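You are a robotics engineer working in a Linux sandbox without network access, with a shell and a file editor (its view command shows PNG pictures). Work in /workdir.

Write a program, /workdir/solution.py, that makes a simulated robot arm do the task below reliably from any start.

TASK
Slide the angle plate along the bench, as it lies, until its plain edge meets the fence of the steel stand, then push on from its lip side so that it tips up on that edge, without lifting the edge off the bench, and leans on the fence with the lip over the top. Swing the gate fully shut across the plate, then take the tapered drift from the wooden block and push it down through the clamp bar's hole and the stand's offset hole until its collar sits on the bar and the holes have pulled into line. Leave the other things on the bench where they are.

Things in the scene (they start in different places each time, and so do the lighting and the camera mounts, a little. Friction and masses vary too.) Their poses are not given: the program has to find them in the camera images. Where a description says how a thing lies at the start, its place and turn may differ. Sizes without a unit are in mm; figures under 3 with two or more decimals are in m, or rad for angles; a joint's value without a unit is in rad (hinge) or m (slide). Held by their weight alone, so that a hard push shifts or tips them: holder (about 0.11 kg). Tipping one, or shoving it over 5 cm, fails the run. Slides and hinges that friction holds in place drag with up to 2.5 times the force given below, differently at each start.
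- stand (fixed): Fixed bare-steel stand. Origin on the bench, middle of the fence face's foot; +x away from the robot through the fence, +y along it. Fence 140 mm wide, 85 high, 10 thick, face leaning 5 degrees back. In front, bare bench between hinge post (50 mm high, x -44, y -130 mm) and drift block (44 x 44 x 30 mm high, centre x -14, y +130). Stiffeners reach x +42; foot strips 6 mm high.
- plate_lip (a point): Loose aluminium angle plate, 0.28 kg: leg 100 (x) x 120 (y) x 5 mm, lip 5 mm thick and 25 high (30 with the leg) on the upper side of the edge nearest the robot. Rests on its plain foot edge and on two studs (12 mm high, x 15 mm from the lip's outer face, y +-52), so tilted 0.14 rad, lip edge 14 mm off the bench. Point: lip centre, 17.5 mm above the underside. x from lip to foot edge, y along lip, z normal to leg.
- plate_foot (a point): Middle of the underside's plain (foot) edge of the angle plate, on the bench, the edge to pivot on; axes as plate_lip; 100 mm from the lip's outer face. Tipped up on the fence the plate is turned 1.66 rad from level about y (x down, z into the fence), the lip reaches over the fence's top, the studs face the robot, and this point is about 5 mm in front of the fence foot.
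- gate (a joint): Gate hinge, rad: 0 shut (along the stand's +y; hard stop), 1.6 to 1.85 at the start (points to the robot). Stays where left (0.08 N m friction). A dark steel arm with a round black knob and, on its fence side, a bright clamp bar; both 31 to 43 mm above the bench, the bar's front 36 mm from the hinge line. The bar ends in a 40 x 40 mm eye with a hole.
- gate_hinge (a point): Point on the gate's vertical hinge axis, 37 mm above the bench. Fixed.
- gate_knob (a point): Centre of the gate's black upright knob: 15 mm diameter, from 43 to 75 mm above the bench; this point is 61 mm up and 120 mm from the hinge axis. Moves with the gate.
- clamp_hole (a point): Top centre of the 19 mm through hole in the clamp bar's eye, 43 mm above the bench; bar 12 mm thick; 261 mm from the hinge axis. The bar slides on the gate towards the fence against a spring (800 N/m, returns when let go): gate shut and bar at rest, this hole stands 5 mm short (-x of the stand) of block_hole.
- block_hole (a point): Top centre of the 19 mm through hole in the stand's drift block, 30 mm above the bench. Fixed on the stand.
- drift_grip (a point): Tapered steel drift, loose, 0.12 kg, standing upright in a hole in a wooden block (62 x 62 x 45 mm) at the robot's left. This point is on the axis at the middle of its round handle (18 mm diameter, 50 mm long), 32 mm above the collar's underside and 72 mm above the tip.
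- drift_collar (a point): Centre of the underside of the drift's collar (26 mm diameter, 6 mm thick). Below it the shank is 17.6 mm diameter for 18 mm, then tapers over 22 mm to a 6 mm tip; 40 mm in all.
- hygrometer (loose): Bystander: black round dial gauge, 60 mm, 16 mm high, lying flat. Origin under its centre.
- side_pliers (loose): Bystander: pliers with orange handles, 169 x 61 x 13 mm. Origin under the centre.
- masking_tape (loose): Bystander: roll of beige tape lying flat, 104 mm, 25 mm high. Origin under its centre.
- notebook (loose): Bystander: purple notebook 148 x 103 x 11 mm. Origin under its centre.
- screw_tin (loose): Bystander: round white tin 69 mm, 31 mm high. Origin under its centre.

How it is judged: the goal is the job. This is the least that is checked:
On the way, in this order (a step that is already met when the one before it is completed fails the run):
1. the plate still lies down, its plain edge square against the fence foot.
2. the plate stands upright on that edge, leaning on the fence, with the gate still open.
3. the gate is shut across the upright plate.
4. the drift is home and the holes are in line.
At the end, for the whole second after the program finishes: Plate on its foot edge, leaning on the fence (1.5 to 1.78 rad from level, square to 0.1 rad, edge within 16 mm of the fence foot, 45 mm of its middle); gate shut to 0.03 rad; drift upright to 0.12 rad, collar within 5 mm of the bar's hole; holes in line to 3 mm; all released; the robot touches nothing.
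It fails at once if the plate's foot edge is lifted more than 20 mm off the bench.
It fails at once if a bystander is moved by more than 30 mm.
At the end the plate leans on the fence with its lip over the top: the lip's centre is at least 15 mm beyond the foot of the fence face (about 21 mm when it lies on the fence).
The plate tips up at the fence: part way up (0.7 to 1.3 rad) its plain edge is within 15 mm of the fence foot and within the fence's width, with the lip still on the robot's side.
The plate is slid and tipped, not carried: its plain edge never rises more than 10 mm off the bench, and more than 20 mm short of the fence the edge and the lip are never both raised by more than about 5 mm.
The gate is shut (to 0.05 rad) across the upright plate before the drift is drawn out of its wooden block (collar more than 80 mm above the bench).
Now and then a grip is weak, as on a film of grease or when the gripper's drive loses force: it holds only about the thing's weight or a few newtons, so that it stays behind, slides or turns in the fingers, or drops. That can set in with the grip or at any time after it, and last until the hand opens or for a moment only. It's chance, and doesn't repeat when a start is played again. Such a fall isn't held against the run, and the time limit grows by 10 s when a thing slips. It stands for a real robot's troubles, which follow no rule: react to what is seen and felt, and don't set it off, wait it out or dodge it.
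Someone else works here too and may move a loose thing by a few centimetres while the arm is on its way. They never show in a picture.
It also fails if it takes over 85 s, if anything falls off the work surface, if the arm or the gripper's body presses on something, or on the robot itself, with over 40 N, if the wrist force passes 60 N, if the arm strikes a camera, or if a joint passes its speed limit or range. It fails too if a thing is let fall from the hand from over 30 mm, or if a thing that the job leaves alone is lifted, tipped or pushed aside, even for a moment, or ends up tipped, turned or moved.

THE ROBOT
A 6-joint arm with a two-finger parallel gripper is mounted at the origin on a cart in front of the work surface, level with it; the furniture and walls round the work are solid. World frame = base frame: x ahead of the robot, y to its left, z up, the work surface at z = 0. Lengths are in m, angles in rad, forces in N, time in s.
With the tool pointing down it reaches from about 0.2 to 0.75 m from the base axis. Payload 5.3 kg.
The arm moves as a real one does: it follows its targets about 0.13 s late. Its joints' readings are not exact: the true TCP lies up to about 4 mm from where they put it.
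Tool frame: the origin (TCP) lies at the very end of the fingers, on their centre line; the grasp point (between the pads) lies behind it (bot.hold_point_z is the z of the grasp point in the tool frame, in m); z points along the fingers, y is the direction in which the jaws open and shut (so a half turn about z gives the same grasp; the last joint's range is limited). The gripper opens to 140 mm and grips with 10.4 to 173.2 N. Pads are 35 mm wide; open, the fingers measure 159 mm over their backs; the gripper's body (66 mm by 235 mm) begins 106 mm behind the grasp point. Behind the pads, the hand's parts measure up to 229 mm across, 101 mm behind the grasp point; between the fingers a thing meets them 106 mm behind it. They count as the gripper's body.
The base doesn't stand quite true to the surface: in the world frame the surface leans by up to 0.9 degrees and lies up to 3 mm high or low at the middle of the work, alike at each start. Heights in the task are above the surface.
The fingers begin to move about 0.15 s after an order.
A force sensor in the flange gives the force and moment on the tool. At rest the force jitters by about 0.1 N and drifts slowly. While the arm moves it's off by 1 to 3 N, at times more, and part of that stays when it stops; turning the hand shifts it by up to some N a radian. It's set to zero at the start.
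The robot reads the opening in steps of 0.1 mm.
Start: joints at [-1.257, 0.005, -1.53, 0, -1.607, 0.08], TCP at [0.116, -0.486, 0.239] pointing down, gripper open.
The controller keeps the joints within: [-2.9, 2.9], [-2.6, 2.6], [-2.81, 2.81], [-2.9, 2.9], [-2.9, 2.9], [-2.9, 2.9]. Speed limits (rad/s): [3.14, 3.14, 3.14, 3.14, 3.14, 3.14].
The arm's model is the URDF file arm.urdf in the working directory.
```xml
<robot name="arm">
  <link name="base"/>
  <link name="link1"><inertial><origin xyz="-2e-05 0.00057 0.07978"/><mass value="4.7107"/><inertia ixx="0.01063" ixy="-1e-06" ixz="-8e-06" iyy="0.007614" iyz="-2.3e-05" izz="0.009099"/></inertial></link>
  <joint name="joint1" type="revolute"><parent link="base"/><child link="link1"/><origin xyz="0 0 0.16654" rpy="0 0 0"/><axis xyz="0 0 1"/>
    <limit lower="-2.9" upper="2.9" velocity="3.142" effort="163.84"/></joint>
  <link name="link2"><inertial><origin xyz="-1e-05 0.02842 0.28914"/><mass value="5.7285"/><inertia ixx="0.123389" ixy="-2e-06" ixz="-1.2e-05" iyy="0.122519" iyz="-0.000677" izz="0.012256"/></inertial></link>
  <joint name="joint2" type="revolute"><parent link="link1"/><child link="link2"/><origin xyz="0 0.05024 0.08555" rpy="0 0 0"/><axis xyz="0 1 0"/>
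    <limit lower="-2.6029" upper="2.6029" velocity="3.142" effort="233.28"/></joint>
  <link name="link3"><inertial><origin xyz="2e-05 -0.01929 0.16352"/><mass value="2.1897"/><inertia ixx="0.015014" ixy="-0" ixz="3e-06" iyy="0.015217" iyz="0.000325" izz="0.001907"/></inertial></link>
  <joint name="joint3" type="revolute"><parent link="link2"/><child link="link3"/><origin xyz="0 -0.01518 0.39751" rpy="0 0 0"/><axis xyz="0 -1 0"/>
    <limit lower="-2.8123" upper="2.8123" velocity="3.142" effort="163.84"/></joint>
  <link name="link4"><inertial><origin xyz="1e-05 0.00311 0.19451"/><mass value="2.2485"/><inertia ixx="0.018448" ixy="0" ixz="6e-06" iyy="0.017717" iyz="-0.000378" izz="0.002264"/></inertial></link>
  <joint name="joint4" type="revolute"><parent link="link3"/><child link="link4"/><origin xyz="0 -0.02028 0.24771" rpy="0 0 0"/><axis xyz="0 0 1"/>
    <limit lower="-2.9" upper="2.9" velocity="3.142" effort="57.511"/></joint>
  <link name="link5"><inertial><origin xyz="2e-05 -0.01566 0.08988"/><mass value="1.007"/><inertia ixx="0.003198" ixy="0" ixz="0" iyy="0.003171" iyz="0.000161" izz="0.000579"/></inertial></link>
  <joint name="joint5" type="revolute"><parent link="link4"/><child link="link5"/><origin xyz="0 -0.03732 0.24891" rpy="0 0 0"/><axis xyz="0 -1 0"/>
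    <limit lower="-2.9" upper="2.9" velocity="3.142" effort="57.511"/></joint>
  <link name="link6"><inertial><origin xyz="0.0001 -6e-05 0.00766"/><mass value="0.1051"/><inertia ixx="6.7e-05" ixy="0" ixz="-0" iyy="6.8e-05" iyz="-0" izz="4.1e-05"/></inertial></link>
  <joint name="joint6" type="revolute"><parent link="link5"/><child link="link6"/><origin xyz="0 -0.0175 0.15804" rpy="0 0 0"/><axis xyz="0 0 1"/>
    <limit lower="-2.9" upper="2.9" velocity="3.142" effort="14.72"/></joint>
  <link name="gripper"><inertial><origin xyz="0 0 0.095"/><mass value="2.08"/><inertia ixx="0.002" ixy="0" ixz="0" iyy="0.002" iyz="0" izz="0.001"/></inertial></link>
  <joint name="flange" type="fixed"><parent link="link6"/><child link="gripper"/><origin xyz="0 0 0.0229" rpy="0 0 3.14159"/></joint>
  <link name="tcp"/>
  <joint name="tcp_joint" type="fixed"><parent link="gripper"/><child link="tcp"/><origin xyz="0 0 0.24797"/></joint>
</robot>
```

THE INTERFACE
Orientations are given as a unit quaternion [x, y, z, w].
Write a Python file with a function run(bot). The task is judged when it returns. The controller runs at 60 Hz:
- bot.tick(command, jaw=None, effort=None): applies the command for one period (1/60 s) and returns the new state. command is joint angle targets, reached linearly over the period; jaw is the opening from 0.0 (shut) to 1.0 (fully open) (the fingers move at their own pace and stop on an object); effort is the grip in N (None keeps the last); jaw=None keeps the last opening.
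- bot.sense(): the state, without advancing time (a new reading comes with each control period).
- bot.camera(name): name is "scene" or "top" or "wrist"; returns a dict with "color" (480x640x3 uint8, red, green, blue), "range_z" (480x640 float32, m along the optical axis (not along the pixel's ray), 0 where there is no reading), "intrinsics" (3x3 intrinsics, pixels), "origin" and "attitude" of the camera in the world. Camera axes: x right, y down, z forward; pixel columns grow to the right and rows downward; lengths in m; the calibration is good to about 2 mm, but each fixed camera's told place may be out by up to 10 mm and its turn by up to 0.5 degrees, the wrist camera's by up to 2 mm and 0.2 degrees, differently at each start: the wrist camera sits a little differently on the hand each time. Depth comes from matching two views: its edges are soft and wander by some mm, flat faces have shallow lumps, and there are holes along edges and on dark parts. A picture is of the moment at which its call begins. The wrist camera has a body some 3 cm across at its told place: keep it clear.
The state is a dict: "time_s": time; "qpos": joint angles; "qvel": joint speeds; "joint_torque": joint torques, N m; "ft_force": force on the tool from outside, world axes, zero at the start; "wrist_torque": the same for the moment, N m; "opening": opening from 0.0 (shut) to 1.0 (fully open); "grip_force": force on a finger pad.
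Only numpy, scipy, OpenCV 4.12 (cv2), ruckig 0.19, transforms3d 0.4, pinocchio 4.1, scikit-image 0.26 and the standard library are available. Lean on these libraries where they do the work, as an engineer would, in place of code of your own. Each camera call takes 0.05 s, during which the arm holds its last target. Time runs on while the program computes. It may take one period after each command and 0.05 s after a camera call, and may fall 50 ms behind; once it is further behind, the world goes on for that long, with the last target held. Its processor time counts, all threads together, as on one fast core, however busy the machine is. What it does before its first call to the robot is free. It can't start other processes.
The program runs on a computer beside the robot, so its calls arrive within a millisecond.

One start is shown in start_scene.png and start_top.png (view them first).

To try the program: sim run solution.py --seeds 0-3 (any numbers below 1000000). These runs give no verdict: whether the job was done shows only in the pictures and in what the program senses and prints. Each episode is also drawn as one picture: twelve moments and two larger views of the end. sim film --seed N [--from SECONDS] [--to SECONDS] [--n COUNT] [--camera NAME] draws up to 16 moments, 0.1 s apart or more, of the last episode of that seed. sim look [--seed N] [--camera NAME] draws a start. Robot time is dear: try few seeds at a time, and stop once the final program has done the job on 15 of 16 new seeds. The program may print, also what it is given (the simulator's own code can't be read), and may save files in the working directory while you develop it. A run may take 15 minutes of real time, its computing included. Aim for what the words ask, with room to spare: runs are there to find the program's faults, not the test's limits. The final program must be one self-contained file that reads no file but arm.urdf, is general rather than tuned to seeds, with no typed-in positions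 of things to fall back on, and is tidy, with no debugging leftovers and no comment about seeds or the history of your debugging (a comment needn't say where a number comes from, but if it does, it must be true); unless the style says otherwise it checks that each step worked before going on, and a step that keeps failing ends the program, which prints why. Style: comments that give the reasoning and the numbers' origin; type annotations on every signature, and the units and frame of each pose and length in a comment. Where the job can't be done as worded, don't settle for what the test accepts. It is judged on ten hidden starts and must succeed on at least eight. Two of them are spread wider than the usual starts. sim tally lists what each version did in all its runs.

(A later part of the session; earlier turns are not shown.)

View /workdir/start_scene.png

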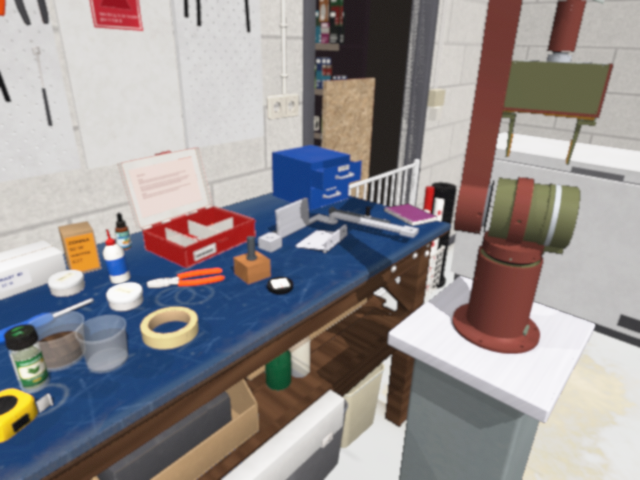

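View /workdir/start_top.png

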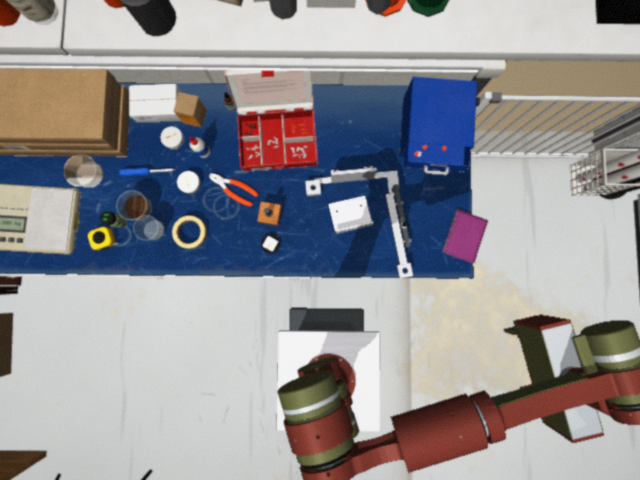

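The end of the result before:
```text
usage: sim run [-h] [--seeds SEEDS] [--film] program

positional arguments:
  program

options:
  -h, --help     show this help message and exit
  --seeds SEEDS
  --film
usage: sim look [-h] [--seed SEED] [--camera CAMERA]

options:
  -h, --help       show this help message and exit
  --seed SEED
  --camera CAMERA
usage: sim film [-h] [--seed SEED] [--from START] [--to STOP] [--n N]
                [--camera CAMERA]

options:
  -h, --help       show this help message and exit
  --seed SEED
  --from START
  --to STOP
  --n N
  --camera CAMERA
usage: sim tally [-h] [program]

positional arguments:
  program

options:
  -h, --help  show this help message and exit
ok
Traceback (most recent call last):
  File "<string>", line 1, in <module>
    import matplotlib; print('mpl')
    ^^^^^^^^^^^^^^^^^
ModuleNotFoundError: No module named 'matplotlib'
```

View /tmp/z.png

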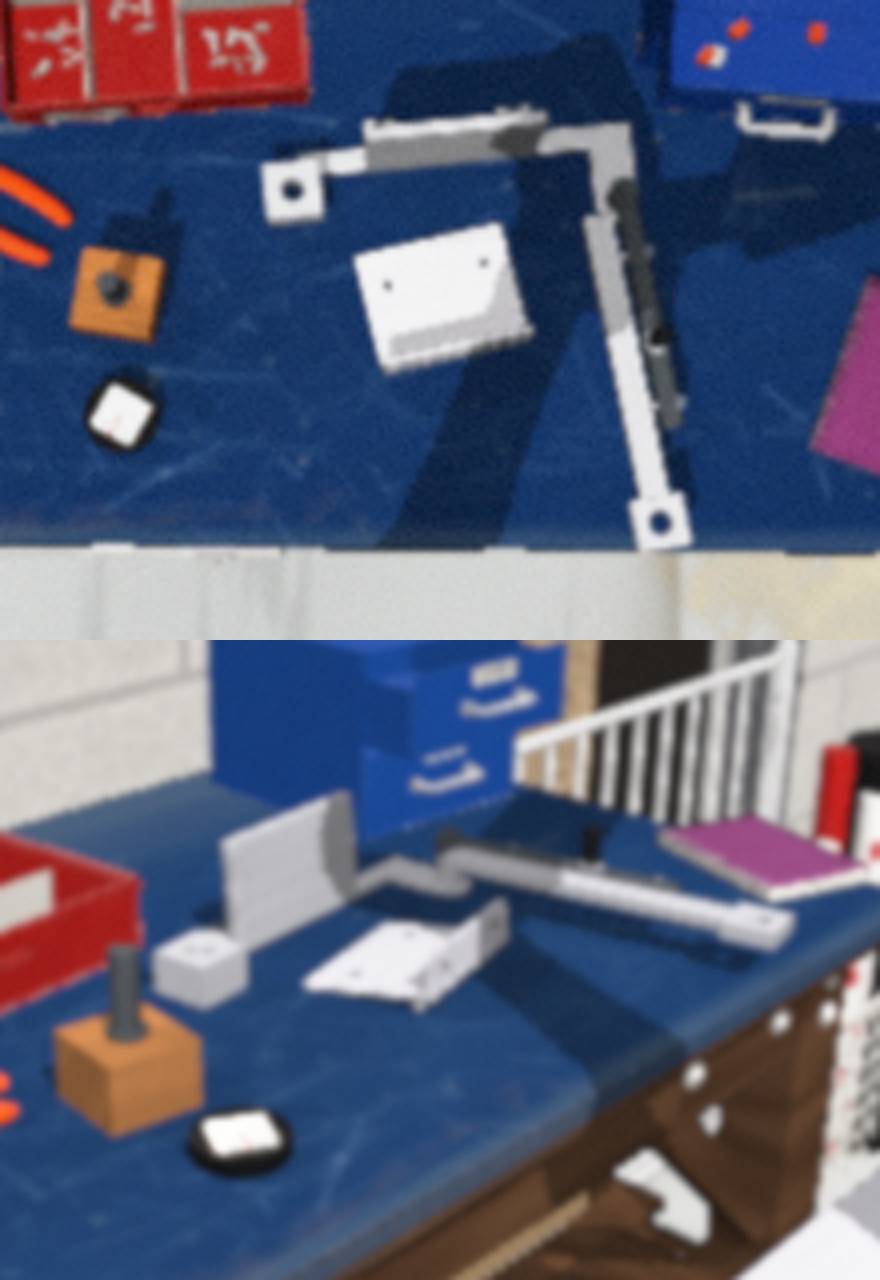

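```bash
cd /workdir; python3 -c "import mujoco; print(mujoco.__version__)"; pip list 2>/dev/null | head -60; for s in 1 2 3 4 5 6; do sim look --seed $s --camera top; done; sim look --seed 1 --camera wrist; ls pics
```

```text
3.10.0
picture: /workdir/pics/look_1.png
picture: /workdir/pics/look_2.png
picture: /workdir/pics/look_3.png
picture: /workdir/pics/look_4.png
picture: /workdir/pics/look_5.png
picture: /workdir/pics/look_6.png
picture: /workdir/pics/look_7.png
look_1.png
look_2.png
look_3.png
look_4.png
look_5.png
look_6.png
look_7.png
```

```bash
cd /workdir; python3 -c "
import cv2
im=[cv2.imread(f'pics/look_{i}.png') for i in range(1,7)]
print(im[0].shape)
cv2.imwrite('/tmp/z.png',cv2.vconcat([cv2.hconcat(im[i:i+2]) for i in (0,2,4)]))"
```

View /tmp/z.png

View /workdir/pics/look_7.png

```text
(480, 640, 3)
```

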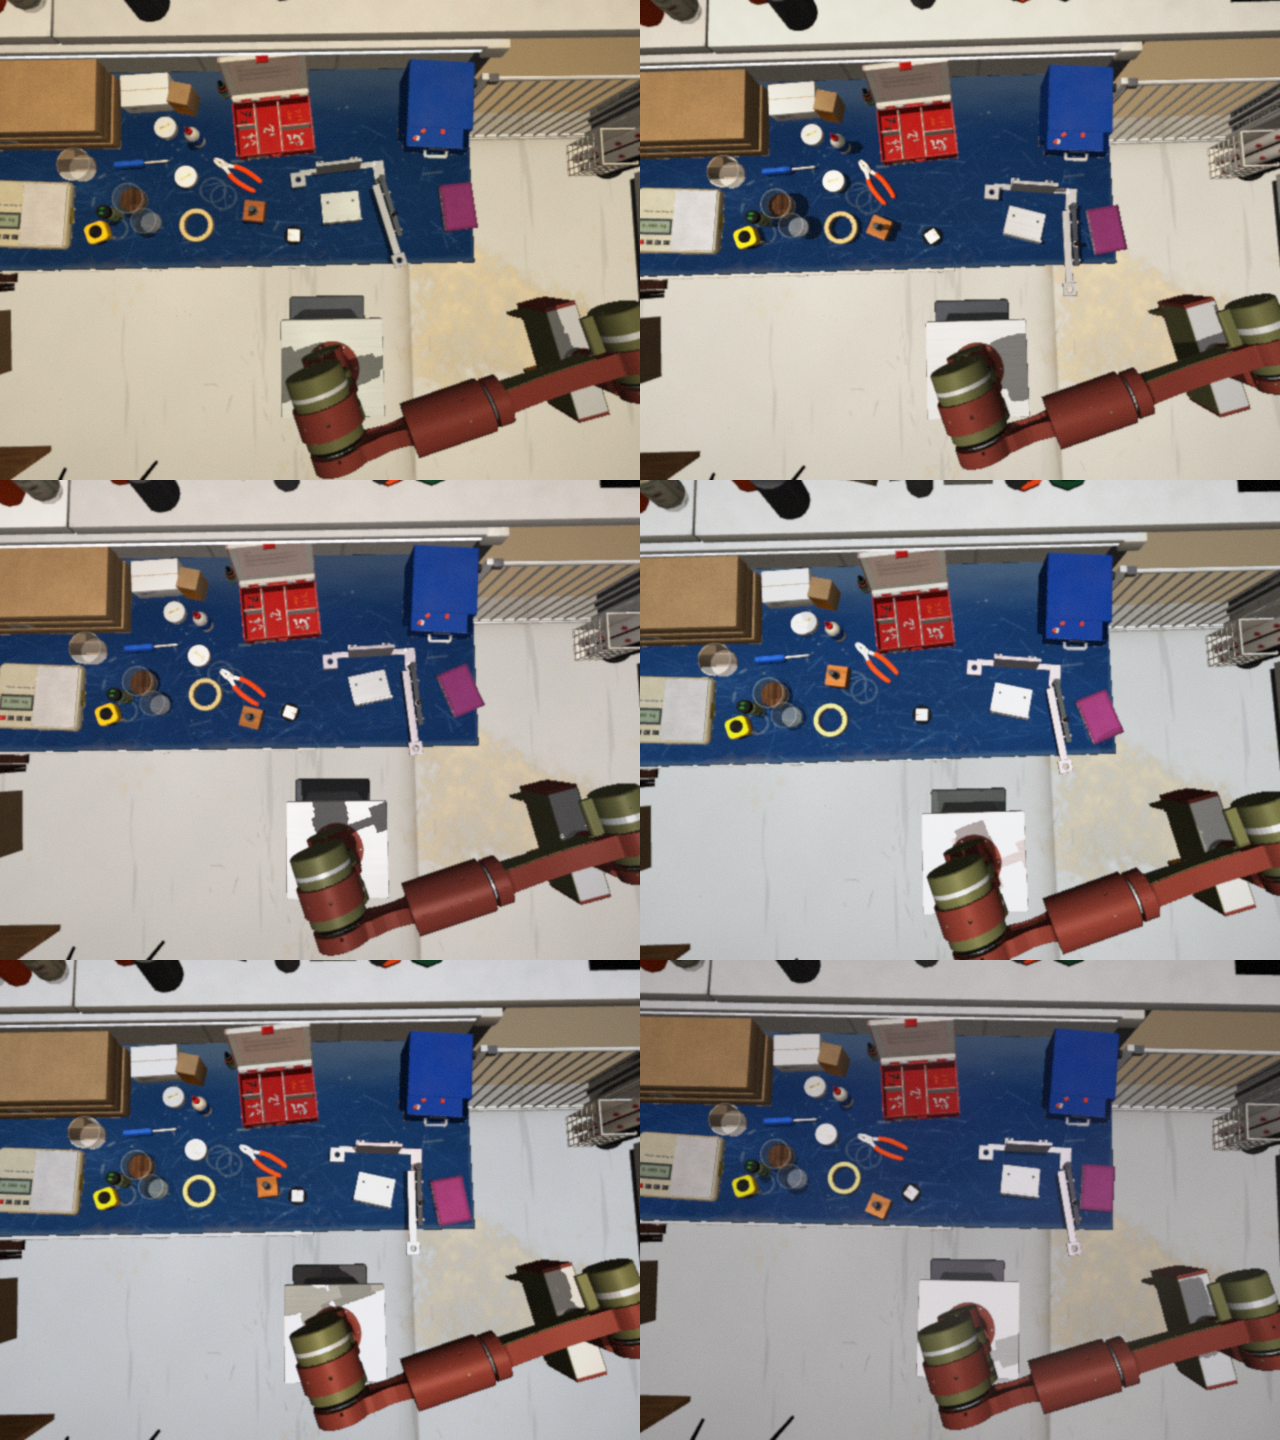

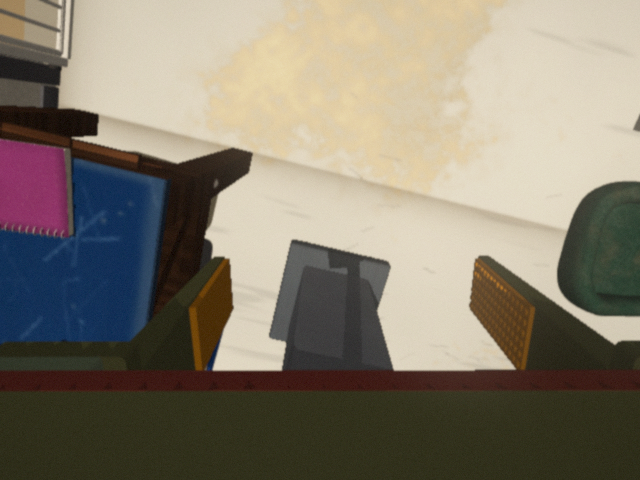

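```bash
mkdir -p /workdir/dev && cd /workdir && cat > dev/explore.py <<'EOF'
import numpy as np, pinocchio as pin, pickle
from scipy.spatial.transform import Rotation as Rot, Slerp
M=pin.buildModelFromUrdf('arm.urdf'); D=M.createData(); F=M.getFrameId('tcp')
def fk(q):
    pin.framesForwardKinematics(M,D,np.asarray(q,float)); T=D.oMf[F]; return T.translation.copy(),T.rotation.copy()
def ik(p,R,q):
    q=np.array(q,float)
    for _ in range(50):
        p0,R0=fk(q); e=np.r_[p-p0,pin.log3(R@R0.T)]
        if np.abs(e).max()<1e-6: break
        J=pin.computeFrameJacobian(M,D,q,F,pin.LOCAL_WORLD_ALIGNED)
        q+=np.linalg.solve(J.T@J+1e-6*np.eye(6),J.T@e)
    return q
def down(yaw): return Rot.from_euler('z',yaw).as_matrix()@np.diag([1.,-1,-1])
def run(bot):
    out={}; s=bot.sense(); q=np.array(s['qpos']); p,R=fk(q)
    print(p,R,bot.hold_point_z,s)
    def shot(tag,names):
        for n in names:
            c=bot.camera(n); c['q']=bot.sense()['qpos']; out[tag+'_'+n]=c
    shot('start',['top','scene','wrist'])
    c=out['start_wrist']; print('cam in tool',R.T@(c['origin']-p),R.T@Rot.from_quat(c['attitude']).as_matrix(),c['intrinsics'])
    for n in('top','scene'): print(n,out['start_'+n]['origin'],out['start_'+n]['intrinsics'])
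    log=[]
    def go(p1,R1,T,jaw=None,rest=25):
        nonlocal q
        p0,R0=fk(q); w=pin.log3(R1@R0.T); n=int(T*60)
        for i in range(1,n+1+rest):
            u=min(i/n,1); u=u**3*(10-15*u+6*u*u)
            q=ik(p0+u*(np.array(p1)-p0),pin.exp3(u*w)@R0,q); s=bot.tick(q,jaw=jaw)
            log.append(np.r_[s['time_s'],fk(q)[0],fk(s['qpos'])[0],s['ft_force'],s['opening']])
        print(p1,q.round(2))
    yaw0=np.arctan2(R[1,0],R[0,0]); print('yaw0',yaw0)
    Y=0.0 if abs(yaw0+1.257)<1.57 else np.pi
    go([0.4,-0.08,0.25],down(Y),2.5); shot('a',['wrist','scene'])
    go([0.42,-0.08,0.14],down(Y),1.5); shot('b',['wrist','scene'])
    go([0.42,0.2,0.14],down(Y),1.5); shot('c',['wrist','scene'])
    go([0.35,0.45,0.25],down(Y),2); shot('d',['wrist','scene'])
    go([0.35,0.45,0.25],down(Y+0.8),1.5,jaw=0.5); shot('e',['wrist','scene'])
    go([0.35,0.45,0.25],down(Y-0.8),2,jaw=0.0); shot('f',['wrist','scene'])
    go([0.33,0.0,0.15],down(Y),2); go([0.33,0.0,0.015],down(Y),1.5)
    p,R=fk(q); f0=np.array(bot.sense()['ft_force']); shot('g',['wrist','scene'])
    for i in range(400):
        p[2]-=0.005/60; q=ik(p,R,q); s=bot.tick(q); log.append(np.r_[s['time_s'],fk(q)[0],fk(s['qpos'])[0],s['ft_force'],s['opening']])
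        if s['ft_force'][2]-f0[2]>8: break
    go(p,R,0.5); go([0.33,0,0.1],R,1)
    out['log']=np.array(log)
    pickle.dump(out,open('dev/explore.pkl','wb'))
EOF
sim run dev/explore.py --seeds 1
```

```text
seed 1: ran (25.19 s, 0.16 s of it while the program computed)
  peaks (forces smoothed over 0.04 s; joint_speed as a share of its limit): {'wrist_N': 16.0, 'joint_speed': 0.51}
  printed:
    [ 0.11583978 -0.48612346  0.23802754] [[ 2.31681555e-01 -9.72791672e-01 -1.41598529e-04]
     [-9.72791203e-01 -2.31681583e-01  9.58963355e-04]
     [-9.65677337e-04 -8.44283184e-05 -9.99999530e-01]] -0.0115 {'time_s': 0.0, 'qpos': array([-1.25679668e+00,  5.60145787e-03, -1.53024670e+00,  1.61619367e-04,
           -1.60670031e+00,  8.02020385e-02]), 'qvel': array([-0.00059859,  0.00062381, -0.00256128, -0.0006752 ,  0.00358258,
            0.00256992]), 'joint_torque': array([-1.17553552e-01, -3.23678190e+01,  2.83984523e+01, -1.65627123e+00,
            4.72933391e-02,  2.86497624e-02]), 'ft_force': array([0., 0., 0.]), 'wrist_torque': array([0.01000474, 0.00666944, 0.0037699 ]), 'grip_force': 0.0, 'opening': 0.9999002138275124}
    cam in tool [ 0.09224491 -0.01644792 -0.20876587] [[ 2.79599946e-04 -9.60916743e-01 -2.76837380e-01]
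     [ 9.99999789e-01  4.31031195e-04 -4.86152575e-04]
     [ 5.86477695e-04 -2.76837185e-01  9.60916661e-01]] [[382.60444529   0.         323.36373544]
     [  0.         382.60444529 229.90719199]
     [  0.           0.           1.        ]]
    top [0.31805252 0.02926813 1.37846343] [[435.16688431   0.         321.74802935]
     [  0.         435.16688431 230.71108894]
     [  0.           0.           1.        ]]
    scene [-0.19751555  0.7820795   0.52902563] [[438.30093946   0.         324.09435763]
     [  0.         438.30093946 236.76037171]
     [  0.           0.           1.        ]]
    yaw0 -1.336990300569672
    [0.4, -0.08, 0.25] [-0.1  -0.23 -1.72  0.   -1.65 -0.1 ]
    [0.42, -0.08, 0.14] [-0.09 -0.16 -1.89  0.   -1.42 -0.09]
    [0.42, 0.2, 0.14] [ 0.53 -0.07 -1.8   0.   -1.41  0.53]
    [0.35, 0.45, 0.25] [ 0.98  0.19 -1.31  0.   -1.64  0.98]
    [0.35, 0.45, 0.25] [ 0.98  0.19 -1.31 -0.   -1.64  0.18]
    [0.35, 0.45, 0.25] [ 0.98  0.19 -1.31  0.   -1.64  1.78]
    [0.33, 0.0, 0.15] [ 0.12 -0.44 -2.07 -0.   -1.5   0.12]
    [0.33, 0.0, 0.015] [ 0.12 -0.34 -2.29  0.   -1.19  0.12]
    [ 3.30000000e-01 -5.50517788e-13  1.41666669e-03] [ 0.12 -0.33 -2.31  0.   -1.16  0.12]
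    [0.33, 0, 0.1] [ 0.12 -0.42 -2.16 -0.   -1.4   0.12]
seed 1 drawn, picture: /workdir/pics/film_1_1.png
1 run
```

```bash
cd /workdir; cat > dev/v.py <<'EOF'
import pickle,cv2,numpy as np
o=pickle.load(open('dev/explore.pkl','rb'))
def dv(d):
    v=cv2.applyColorMap(np.clip((d-0.1)/0.45*255,0,255).astype(np.uint8),cv2.COLORMAP_TURBO); v[d==0]=0; return v
cv2.imwrite('/tmp/z.png',cv2.vconcat([cv2.hconcat([o[k+'_wrist']['color'][...,::-1].copy(),dv(o[k+'_wrist']['range_z'])]) for k in 'abc']))
cv2.imwrite('/tmp/y.png',cv2.vconcat([cv2.hconcat([o[k+'_scene']['color'][...,::-1].copy() for k in kk]) for kk in ('de','fg')]+[cv2.hconcat([o[k+'_wrist']['color'][...,::-1].copy() for k in 'eg'])]))
np.set_printoptions(precision=4,suppress=True,linewidth=200)
L=o['log']; i=np.argmax(L[:,9]); print(L[i-70:i+40:4]*[1,1e3,1e3,1e3,1e3,1e3,1e3,1,1,1,1]); print(L[::30]*[1,1e3,1e3,1e3,1e3,1e3,1e3,1,1,1,1])
EOF
python3 dev/v.py
```

View /tmp/z.png

View /tmp/y.png

View /workdir/pics/film_1_1.png

```text
[[ 21.0333 330.      -0.       3.25   329.9749   0.1497   3.8106   1.5406   5.8523   0.3055   0.0029]
 [ 21.1    330.      -0.       2.9167 329.9744   0.1521   3.4775   1.6671   5.6411   0.4126   0.0029]
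 [ 21.1667 330.      -0.       2.5833 329.9726   0.1494   3.1438   1.7024   5.7839   0.2923   0.0029]
 [ 21.2333 330.      -0.       2.25   329.9761   0.1507   2.8125   1.6221   5.8565   0.1555   0.0029]
 [ 21.3    330.      -0.       1.9167 329.9697   0.1535   2.4735   1.701    5.8848   0.3582   0.0029]
 [ 21.3667 330.      -0.       1.5833 329.9807   0.1503   2.3056   0.3826   6.2101   7.0669   0.0029]
 [ 21.4333 330.      -0.       1.4167 329.9747   0.1449   2.2823  -0.3176   6.5522  11.3713   0.0029]
 [ 21.5    330.      -0.       1.4167 329.9784   0.1482   2.2719  -1.5522   6.5114  14.1116   0.0029]
 [ 21.5667 330.      -0.       1.4167 329.9851   0.1505   2.2648  -3.2405   6.3271  15.6176   0.0029]
 [ 21.6333 330.      -0.       1.4167 329.9904   0.1499   2.2681  -2.921    6.4206  15.9035   0.0029]
 [ 21.7    330.      -0.       1.4167 329.9897   0.1501   2.2644  -3.0736   6.3995  15.7557   0.0029]
 [ 21.7667 330.      -0.       1.4167 329.988    0.1519   2.2661  -3.1938   6.5258  15.7908   0.0029]
 [ 21.8333 330.      -0.       1.4167 329.9912   0.146    2.2673  -3.1314   6.457   15.9195   0.0029]
 [ 21.9    330.      -0.       1.4167 329.9904   0.1483   2.2661  -2.8915   6.6881  15.7988   0.0029]
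 [ 21.9667 330.      -0.       1.4167 329.9894   0.1487   2.2654  -3.0601   6.5928  15.6909   0.0029]
 [ 22.0333 330.      -0.       1.4167 329.9901   0.1486   2.2662  -3.1112   6.6522  15.5857   0.0029]
 [ 22.1    330.      -0.       1.4167 329.9911   0.1479   2.2676  -3.0601   6.494   15.7177   0.0029]
 [ 22.1667 330.      -0.       1.4167 329.9932   0.148    2.2679  -2.9687   6.4533  15.8069   0.0029]
 [ 22.2333 330.      -0.       1.4167 329.9859   0.1482   2.2627  -2.9971   6.4278  15.657    0.0029]
 [ 22.3    330.      -0.       1.4167 329.9833   0.1487   2.264   -3.0835   6.5419  15.7591   0.0029]
 [ 22.3667 330.      -0.       1.5308 329.9893   0.1487   2.2651  -3.0543   6.5799  15.7535   0.0029]
 [ 22.4333 329.9997  -0.       2.721  329.9906   0.1495   2.2663  -3.085    6.3325  15.6973   0.0029]
 [ 22.5    330.      -0.       5.9434 329.99     0.1466   2.2672  -3.1676   6.5374  15.7529   0.0029]
 [ 22.5667 330.      -0.      11.6216 329.9861   0.148    2.2646  -3.1446   6.5257  15.6158   0.0029]
 [ 22.6333 330.      -0.      19.7352 328.801    0.012    3.0684   1.8488   5.4359  -1.7747   0.0029]
 [ 22.7    330.      -0.      29.9132 326.5916  -0.2533   7.9937   0.669    4.8014  -2.2747   0.0029]
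 [ 22.7667 330.      -0.      41.5276 326.6574  -0.2471  16.9689   1.2375   5.8924  -0.2807   0.0029]
 [ 22.8333 330.      -0.      53.7868 327.3924  -0.1535  27.6708   1.914    6.4206  -0.3377   0.0029]]
[[   0.1667  115.8406 -486.1223  238.0276  115.8423 -486.1231  238.0285   -0.0316    0.158    -0.0754    0.9999]
 [   0.6667  133.7896 -460.4694  238.7838  124.7782 -473.8173  238.143    -1.0175   -0.5916   -0.8429    0.9999]
 [   1.1667  209.3349 -352.4996  241.9667  188.5142 -385.6222  241.3681   -0.905    -0.1746   -1.5738    0.9999]
 [   1.6667  313.0511 -204.2678  246.3366  291.0219 -239.6562  245.9521    0.1955    4.9706   -0.0787    0.9999]
 [   2.1667  384.96   -101.4952  249.3663  368.8468 -117.8307  248.398     2.8981    6.5512   -0.819     0.9999]
 [   2.6667  400.      -80.      250.      398.1508  -80.2732  249.9682    1.5656    6.0204    0.2808    0.9999]
 [   3.2667  400.0535  -80.      249.7058  399.9328  -80.0199  249.922     1.1099    5.9824   -0.1394    0.9999]
 [   3.7667  406.3488  -80.      215.0816  405.3347  -79.9633  229.8482    1.5488    6.5431    0.2566    0.9999]
 [   4.2667  417.5626  -80.      153.4056  415.4048  -79.9143  165.0472    2.1896    5.722     0.0634    0.9999]
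 [   4.7667  420.      -80.      140.      420.054   -79.939   140.1756    1.519     6.3454    0.235     0.9999]
 [   5.3667  420.      -75.7792  140.      420.036   -79.3929  139.9402    1.4699    5.3098    0.7362    0.9999]
 [   5.8667  420.       36.7893  140.      420.6266   -1.2518  136.8073    2.1149    4.7094    0.0281    0.9999]
 [   6.3667  420.      181.2934  140.      416.0263  155.0789  136.524     1.1034    7.1835   -1.041     0.9999]
 [   6.8667  420.      200.      140.      419.1725  199.474   139.3556    1.8057    5.9106   -0.2837    0.9999]
 [   7.4667  418.6541  204.8038  142.1137  419.9666  201.3691  140.4814    1.629     4.8415    0.1083    0.9999]
 [   7.9667  399.7658  272.265   171.7966  407.0634  250.7206  162.0305    2.5527    5.4645   -0.1909    0.9999]
 [   8.4667  368.3119  384.6002  221.2241  376.2994  360.4929  210.417     1.9121    5.8871   -0.7031    0.9999]
 [   8.9667  350.9255  446.6922  248.5444  353.1499  440.5301  245.5586    1.251     6.0062   -0.0227    0.9999]
 [   9.4667  350.      450.      250.      349.9895  449.9773  249.9764    1.7876    5.8326   -0.1066    0.9999]
 [  10.0667  350.      450.      250.      350.0001  449.9998  250.0524    2.0659    5.8899   -0.2977    0.6637]
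 [  10.5667  350.      450.      250.      350.0022  449.9972  250.0577    0.6673    7.2463   -0.9421    0.5   ]
 [  11.0667  350.      450.      250.      350.001   450.0025  250.0549   -1.2334    8.2894    0.1151    0.5   ]
 [  11.5667  350.      450.      250.      349.9989  449.9975  250.0544   -1.0069    7.9457   -0.4989    0.5   ]
 [  12.1667  350.      450.      250.      350.0046  449.9948  250.0519   -0.7713    8.4243   -0.5938    0.0323]
 [  12.6667  350.      450.      250.      349.9991  449.998   250.0533    1.4026    6.6044    0.9417    0.0029]
 [  13.1667  350.      450.      250.      350.0005  450.      250.0551    2.0724    4.3791    0.7104    0.0029]
 [  13.6667  350.      450.      250.      349.9968  449.9987  250.0516    2.3053    2.0367   -0.2076    0.0029]
 [  14.2667  349.9999  449.9974  249.9994  349.7003  450.2322  250.0529    1.9621    2.0231   -0.4651    0.0029]
 [  14.7667  347.75    399.3753  238.7501  346.0889  423.6228  242.0326    2.2738    4.513    -0.2787    0.0029]
 [  15.2667  339.6876  217.97    198.4378  340.1887  267.6303  209.1364    1.4833    6.0618    0.2042    0.0029]
 [  15.7667  331.8985   42.7152  159.4923  331.8037   75.8208  166.9924    1.9149    5.5049   -2.3747    0.0029]
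 [  16.2667  330.        0.      150.      328.7497    2.2137  150.3657    1.5305    6.3465   -0.2361    0.0029]
 [  16.7667  330.       -0.      149.6389  329.8775    0.1376  150.0624    1.25      6.1601    0.2799    0.0029]
 [  17.2667  330.        0.      107.1456  330.8953   -0.3423  125.2594    1.508     5.061     0.5563    0.0029]
 [  17.7667  330.        0.       31.4523  330.6044   -0.3623   47.2296    0.9106    5.909    -0.0014    0.0029]
 [  18.2667  330.       -0.       15.      330.2163   -0.398    15.3739    1.8367    5.6857    0.2926    0.0029]
 [  18.8667  330.       -0.       14.0833  329.7492   -0.4603   14.7162    1.032     5.4833    1.0111    0.0029]
 [  19.3667  330.       -0.       11.5833  330.0816   -0.4138   12.2115    1.8347    5.5198    0.2785    0.0029]
 [  19.8667  330.       -0.        9.0833  330.0766   -0.4131    9.7176    1.6542    5.7007    0.1516    0.0029]
 [  20.3667  330.       -0.        6.5833  329.9726    0.1544    7.1443    1.6345    5.7106    0.2023    0.0029]
 [  20.8667  330.       -0.        4.0833  329.9702    0.1519    4.6409    1.581     5.3658    0.3724    0.0029]
 [  21.3667  330.       -0.        1.5833  329.9807    0.1503    2.3056    0.3826    6.2101    7.0669    0.0029]
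 [  21.8667  330.       -0.        1.4167  329.9871    0.1492    2.2646   -3.2098    6.2562   15.8407    0.0029]
 [  22.3667  330.       -0.        1.5308  329.9893    0.1487    2.2651   -3.0543    6.5799   15.7535    0.0029]
 [  22.8667  330.       -0.       59.8891  327.6372   -0.122    33.4195    2.239     5.7982   -0.6586    0.0029]
 [  23.3667  330.       -0.      100.      329.4547    0.1008   96.9096    1.4664    5.5695    0.4077    0.0029]]
```

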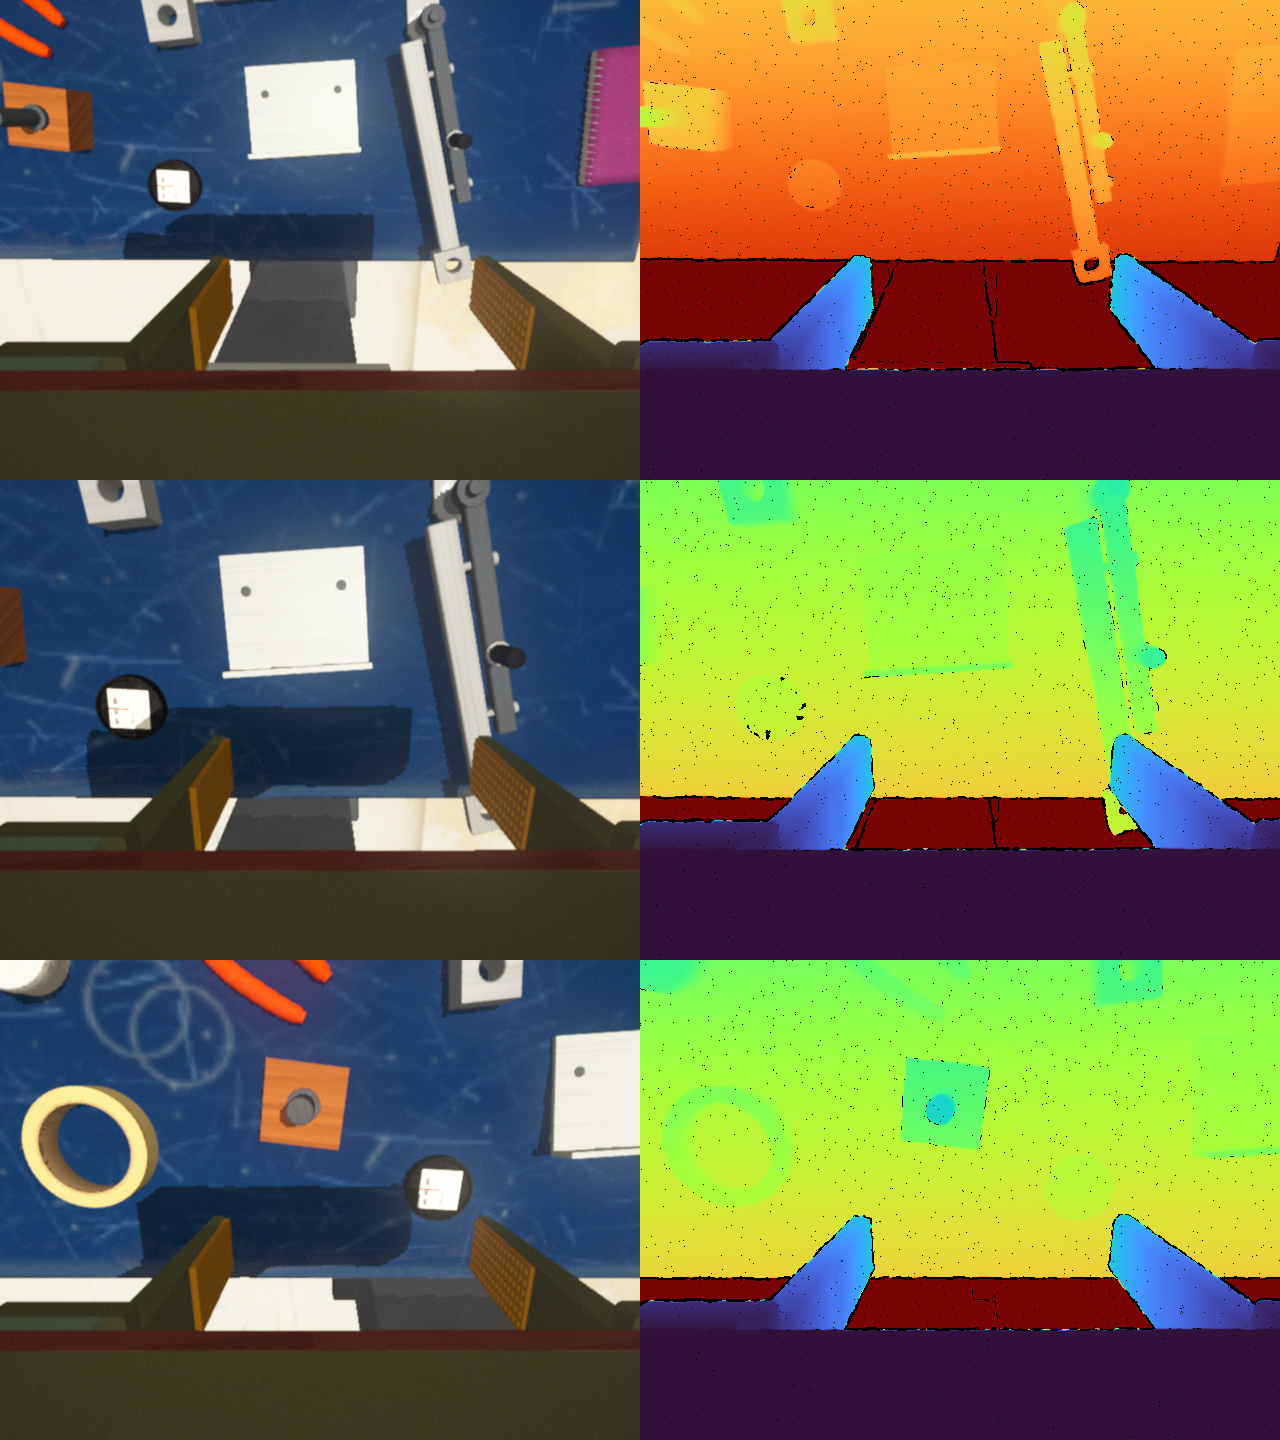

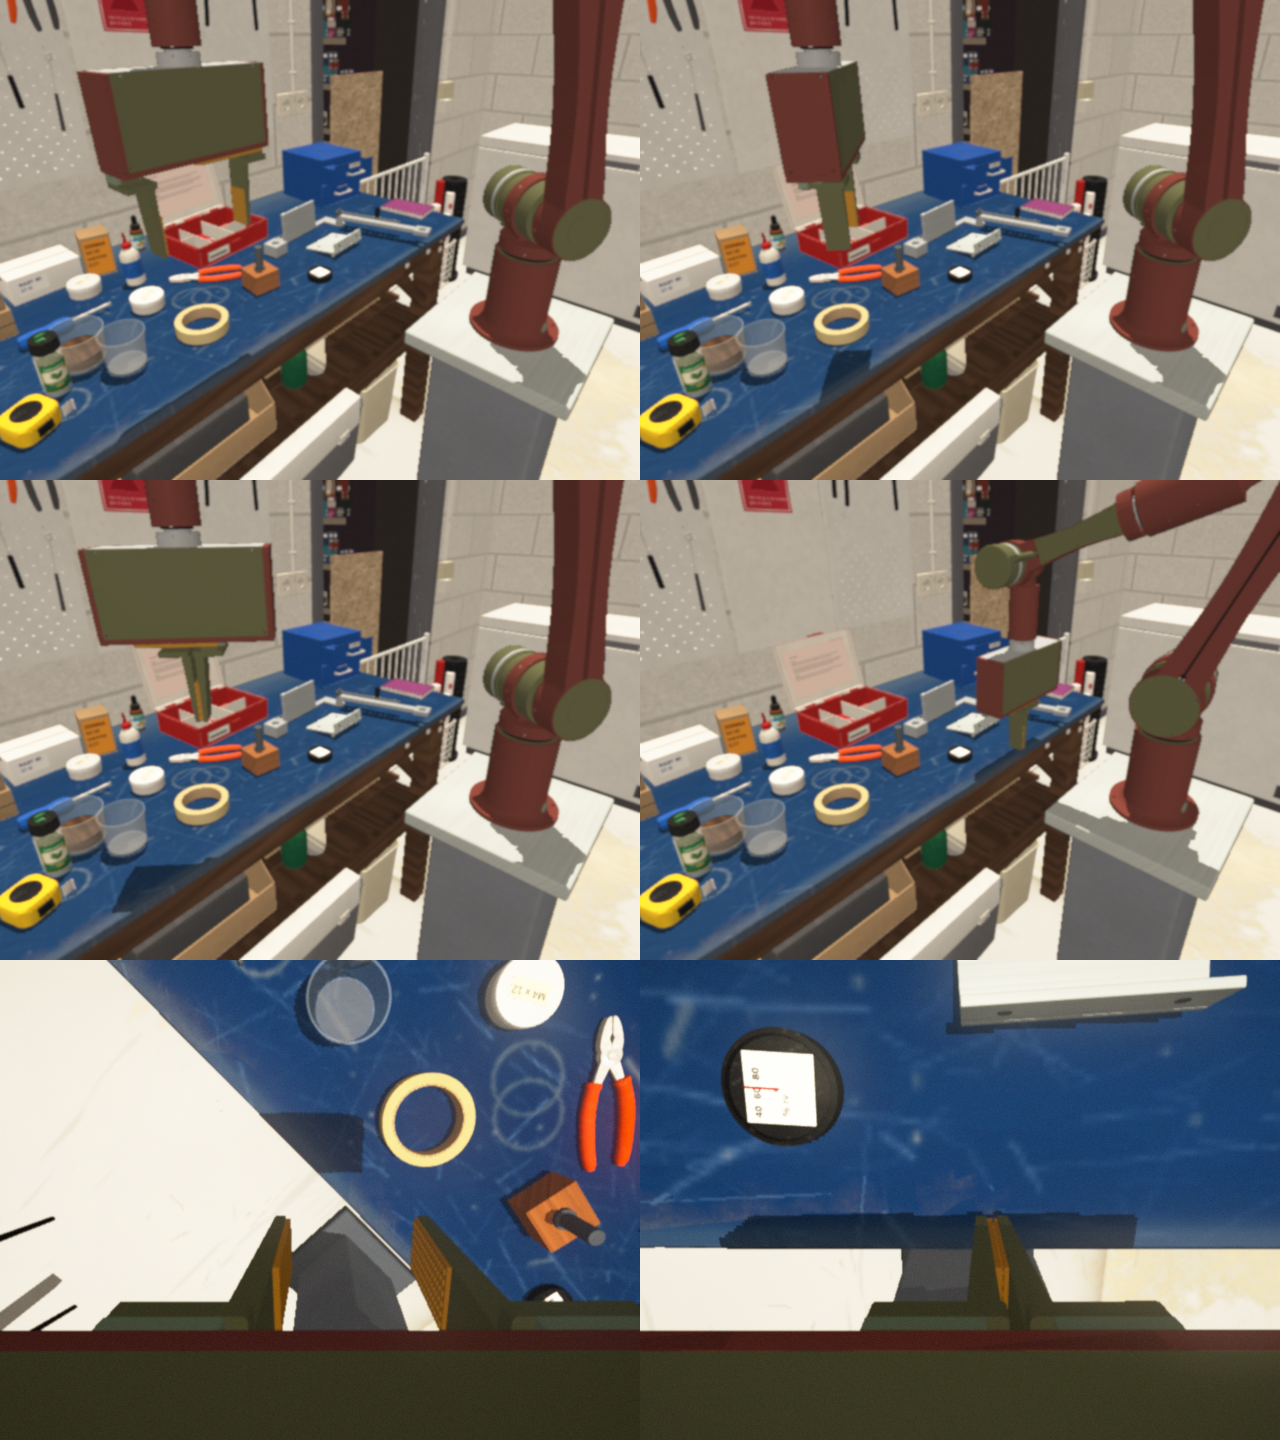

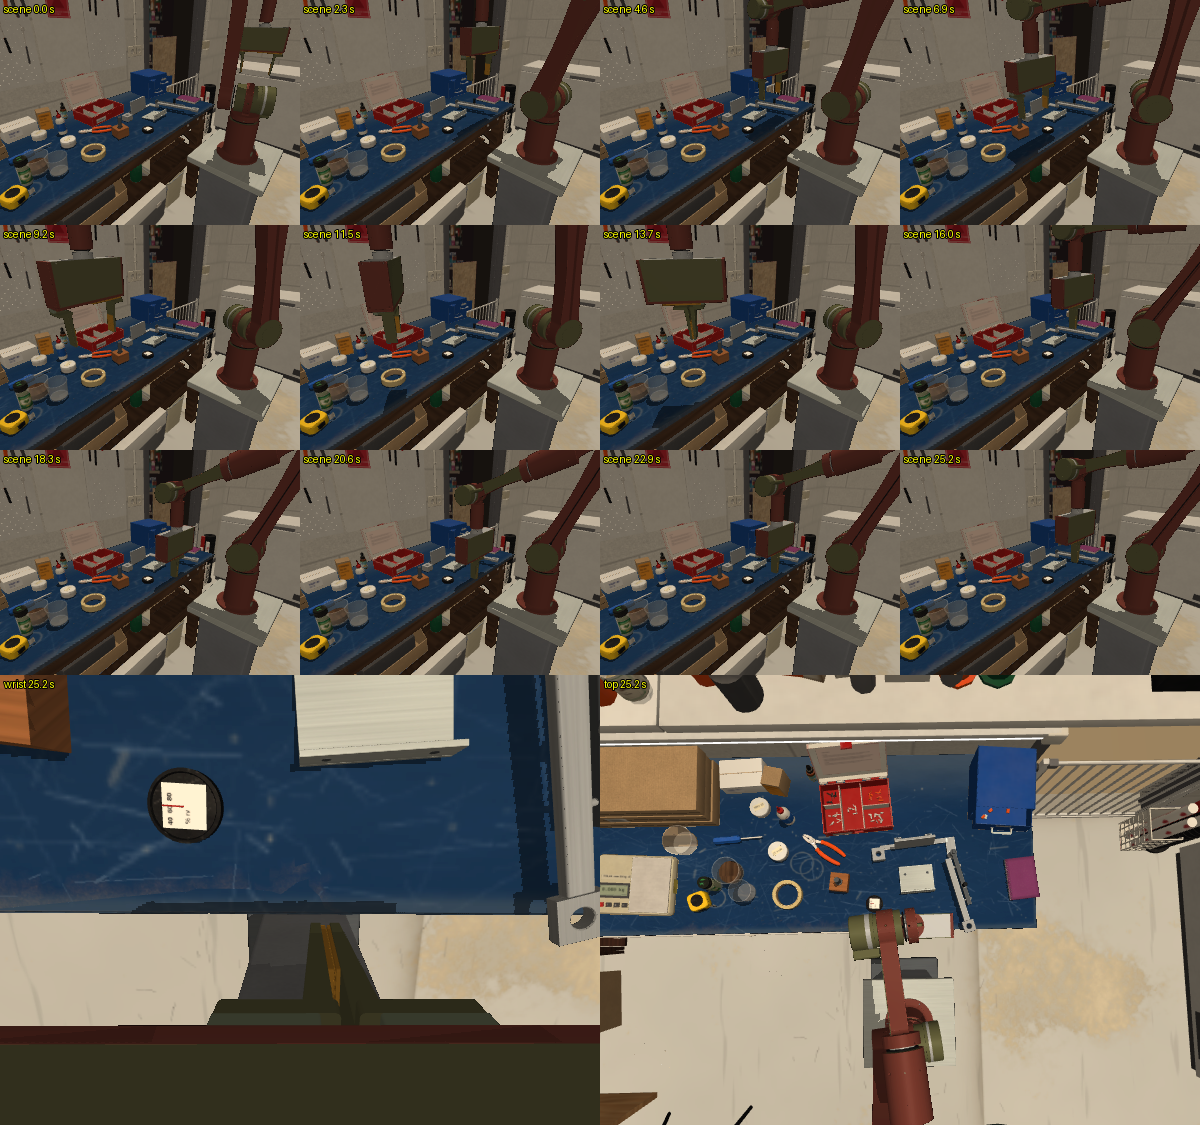

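```bash
cd /workdir; cat > dev/v2.py <<'EOF'
import pickle,cv2,numpy as np,sys
sys.path.insert(0,'dev')
from explore import *
np.set_printoptions(precision=4,suppress=True,linewidth=200)
o=pickle.load(open('dev/explore.pkl','rb'))
def cloud(c):
    K=c['intrinsics'];d=c['range_z'];v,u=np.mgrid[:480,:640]
    P=np.stack([(u-K[0,2])/K[0,0]*d,(v-K[1,2])/K[1,1]*d,d],-1)
    return (P@Rot.from_quat(c['attitude']).as_matrix().T+c['origin'])[d>0],c['color'][d>0]
c=o['c_wrist'];P,C=cloud(c);p,R=fk(c['q']);T=(P-p)@R
m=(T[:,2]<0.02)&(T[:,2]>-0.13)&(abs(T[:,0])<0.05)
T=T[m];C=C[m]
im=np.zeros((800,1400,3),np.uint8)+255
for t,cc in zip(T*1000,C):
    if t[1]>0: cv2.circle(im,(int(300+t[0]*6),int(700+t[2]*6)),1,[int(x) for x in cc[::-1]],-1)
    cv2.circle(im,(int(1000+(abs(t[1])-70)*6*np.sign(t[1])+150*np.sign(t[1])),int(700+t[2]*6)),1,[int(x) for x in cc[::-1]],-1)
for x in(-17.5,0,17.5): cv2.line(im,(int(300+x*6),0),(int(300+x*6),800),(255,0,0))
for x in(850,1150): cv2.line(im,(x,0),(x,800),(255,0,0))
cv2.line(im,(0,700),(1400,700),(255,0,0))
cv2.imwrite('/tmp/z.png',im)
ims=[]
for k in('start_top','b_wrist','start_scene'):
    P,C=cloud(o[k]); m=(P[:,2]>-.02)&(P[:,2]<.12); P=P[m];P=P[np.argsort(P[:,2])]
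    im=np.zeros((500,800,3),np.uint8); col=cv2.applyColorMap(np.clip((P[:,2]+.01)/.11*255,0,255).astype(np.uint8)[:,None],cv2.COLORMAP_TURBO)[:,0]
    for t,cc in zip(P*1000,col): cv2.circle(im,(int(400-t[1]),int(750-t[0])),2 if k!='b_wrist' else 1,[int(x) for x in cc],-1)
    ims.append(im)
cv2.imwrite('/tmp/y.png',cv2.vconcat(ims))
for k in o:
    if k=='log' or k[0] not in 'abcs':continue
    P,C=cloud(o[k]); P=P[(abs(P[:,2])<.02)&(P[:,0]>.33)&(P[:,0]<.7)&(abs(P[:,1])<.35)]
    if len(P)<100: continue
    A=np.c_[P[:,:2]-[.45,0],np.ones(len(P))];w=np.ones(len(P),bool)
    for t in(.01,.005,.003,.003): x=np.linalg.lstsq(A[w],P[w,2])[0];r=P[:,2]-A@x;w=abs(r)<t
    print(k,x,r[w].std(),w.mean())
EOF
python3 dev/v2.py
```

View /tmp/z.png

View /tmp/y.png

```text
start_top [ 0.0027  0.0158 -0.0077] 0.0016342825204116434 0.5554100433526011
start_scene [ 0.0086  0.0132 -0.0081] 0.0013515805649496515 0.7472224006165308
start_wrist [-0.0004  0.0052  0.0014] 0.0008401473555160005 0.9917499603363478
a_wrist [0.0047 0.006  0.0034] 0.0008928881475049537 0.8816254834466298
a_scene [ 0.0108  0.014  -0.0083] 0.0012985138410241159 0.7493459255950482
b_wrist [0.0047 0.0061 0.0035] 0.000778892759973853 0.8695711408600877
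b_scene [ 0.0094  0.013  -0.0081] 0.0013298040033573784 0.7398605011624904
c_wrist [0.0067 0.0087 0.004 ] 0.0007739246589672998 0.879484973119765
c_scene [ 0.0094  0.0121 -0.0081] 0.001326966458886263 0.7548412593861151
```

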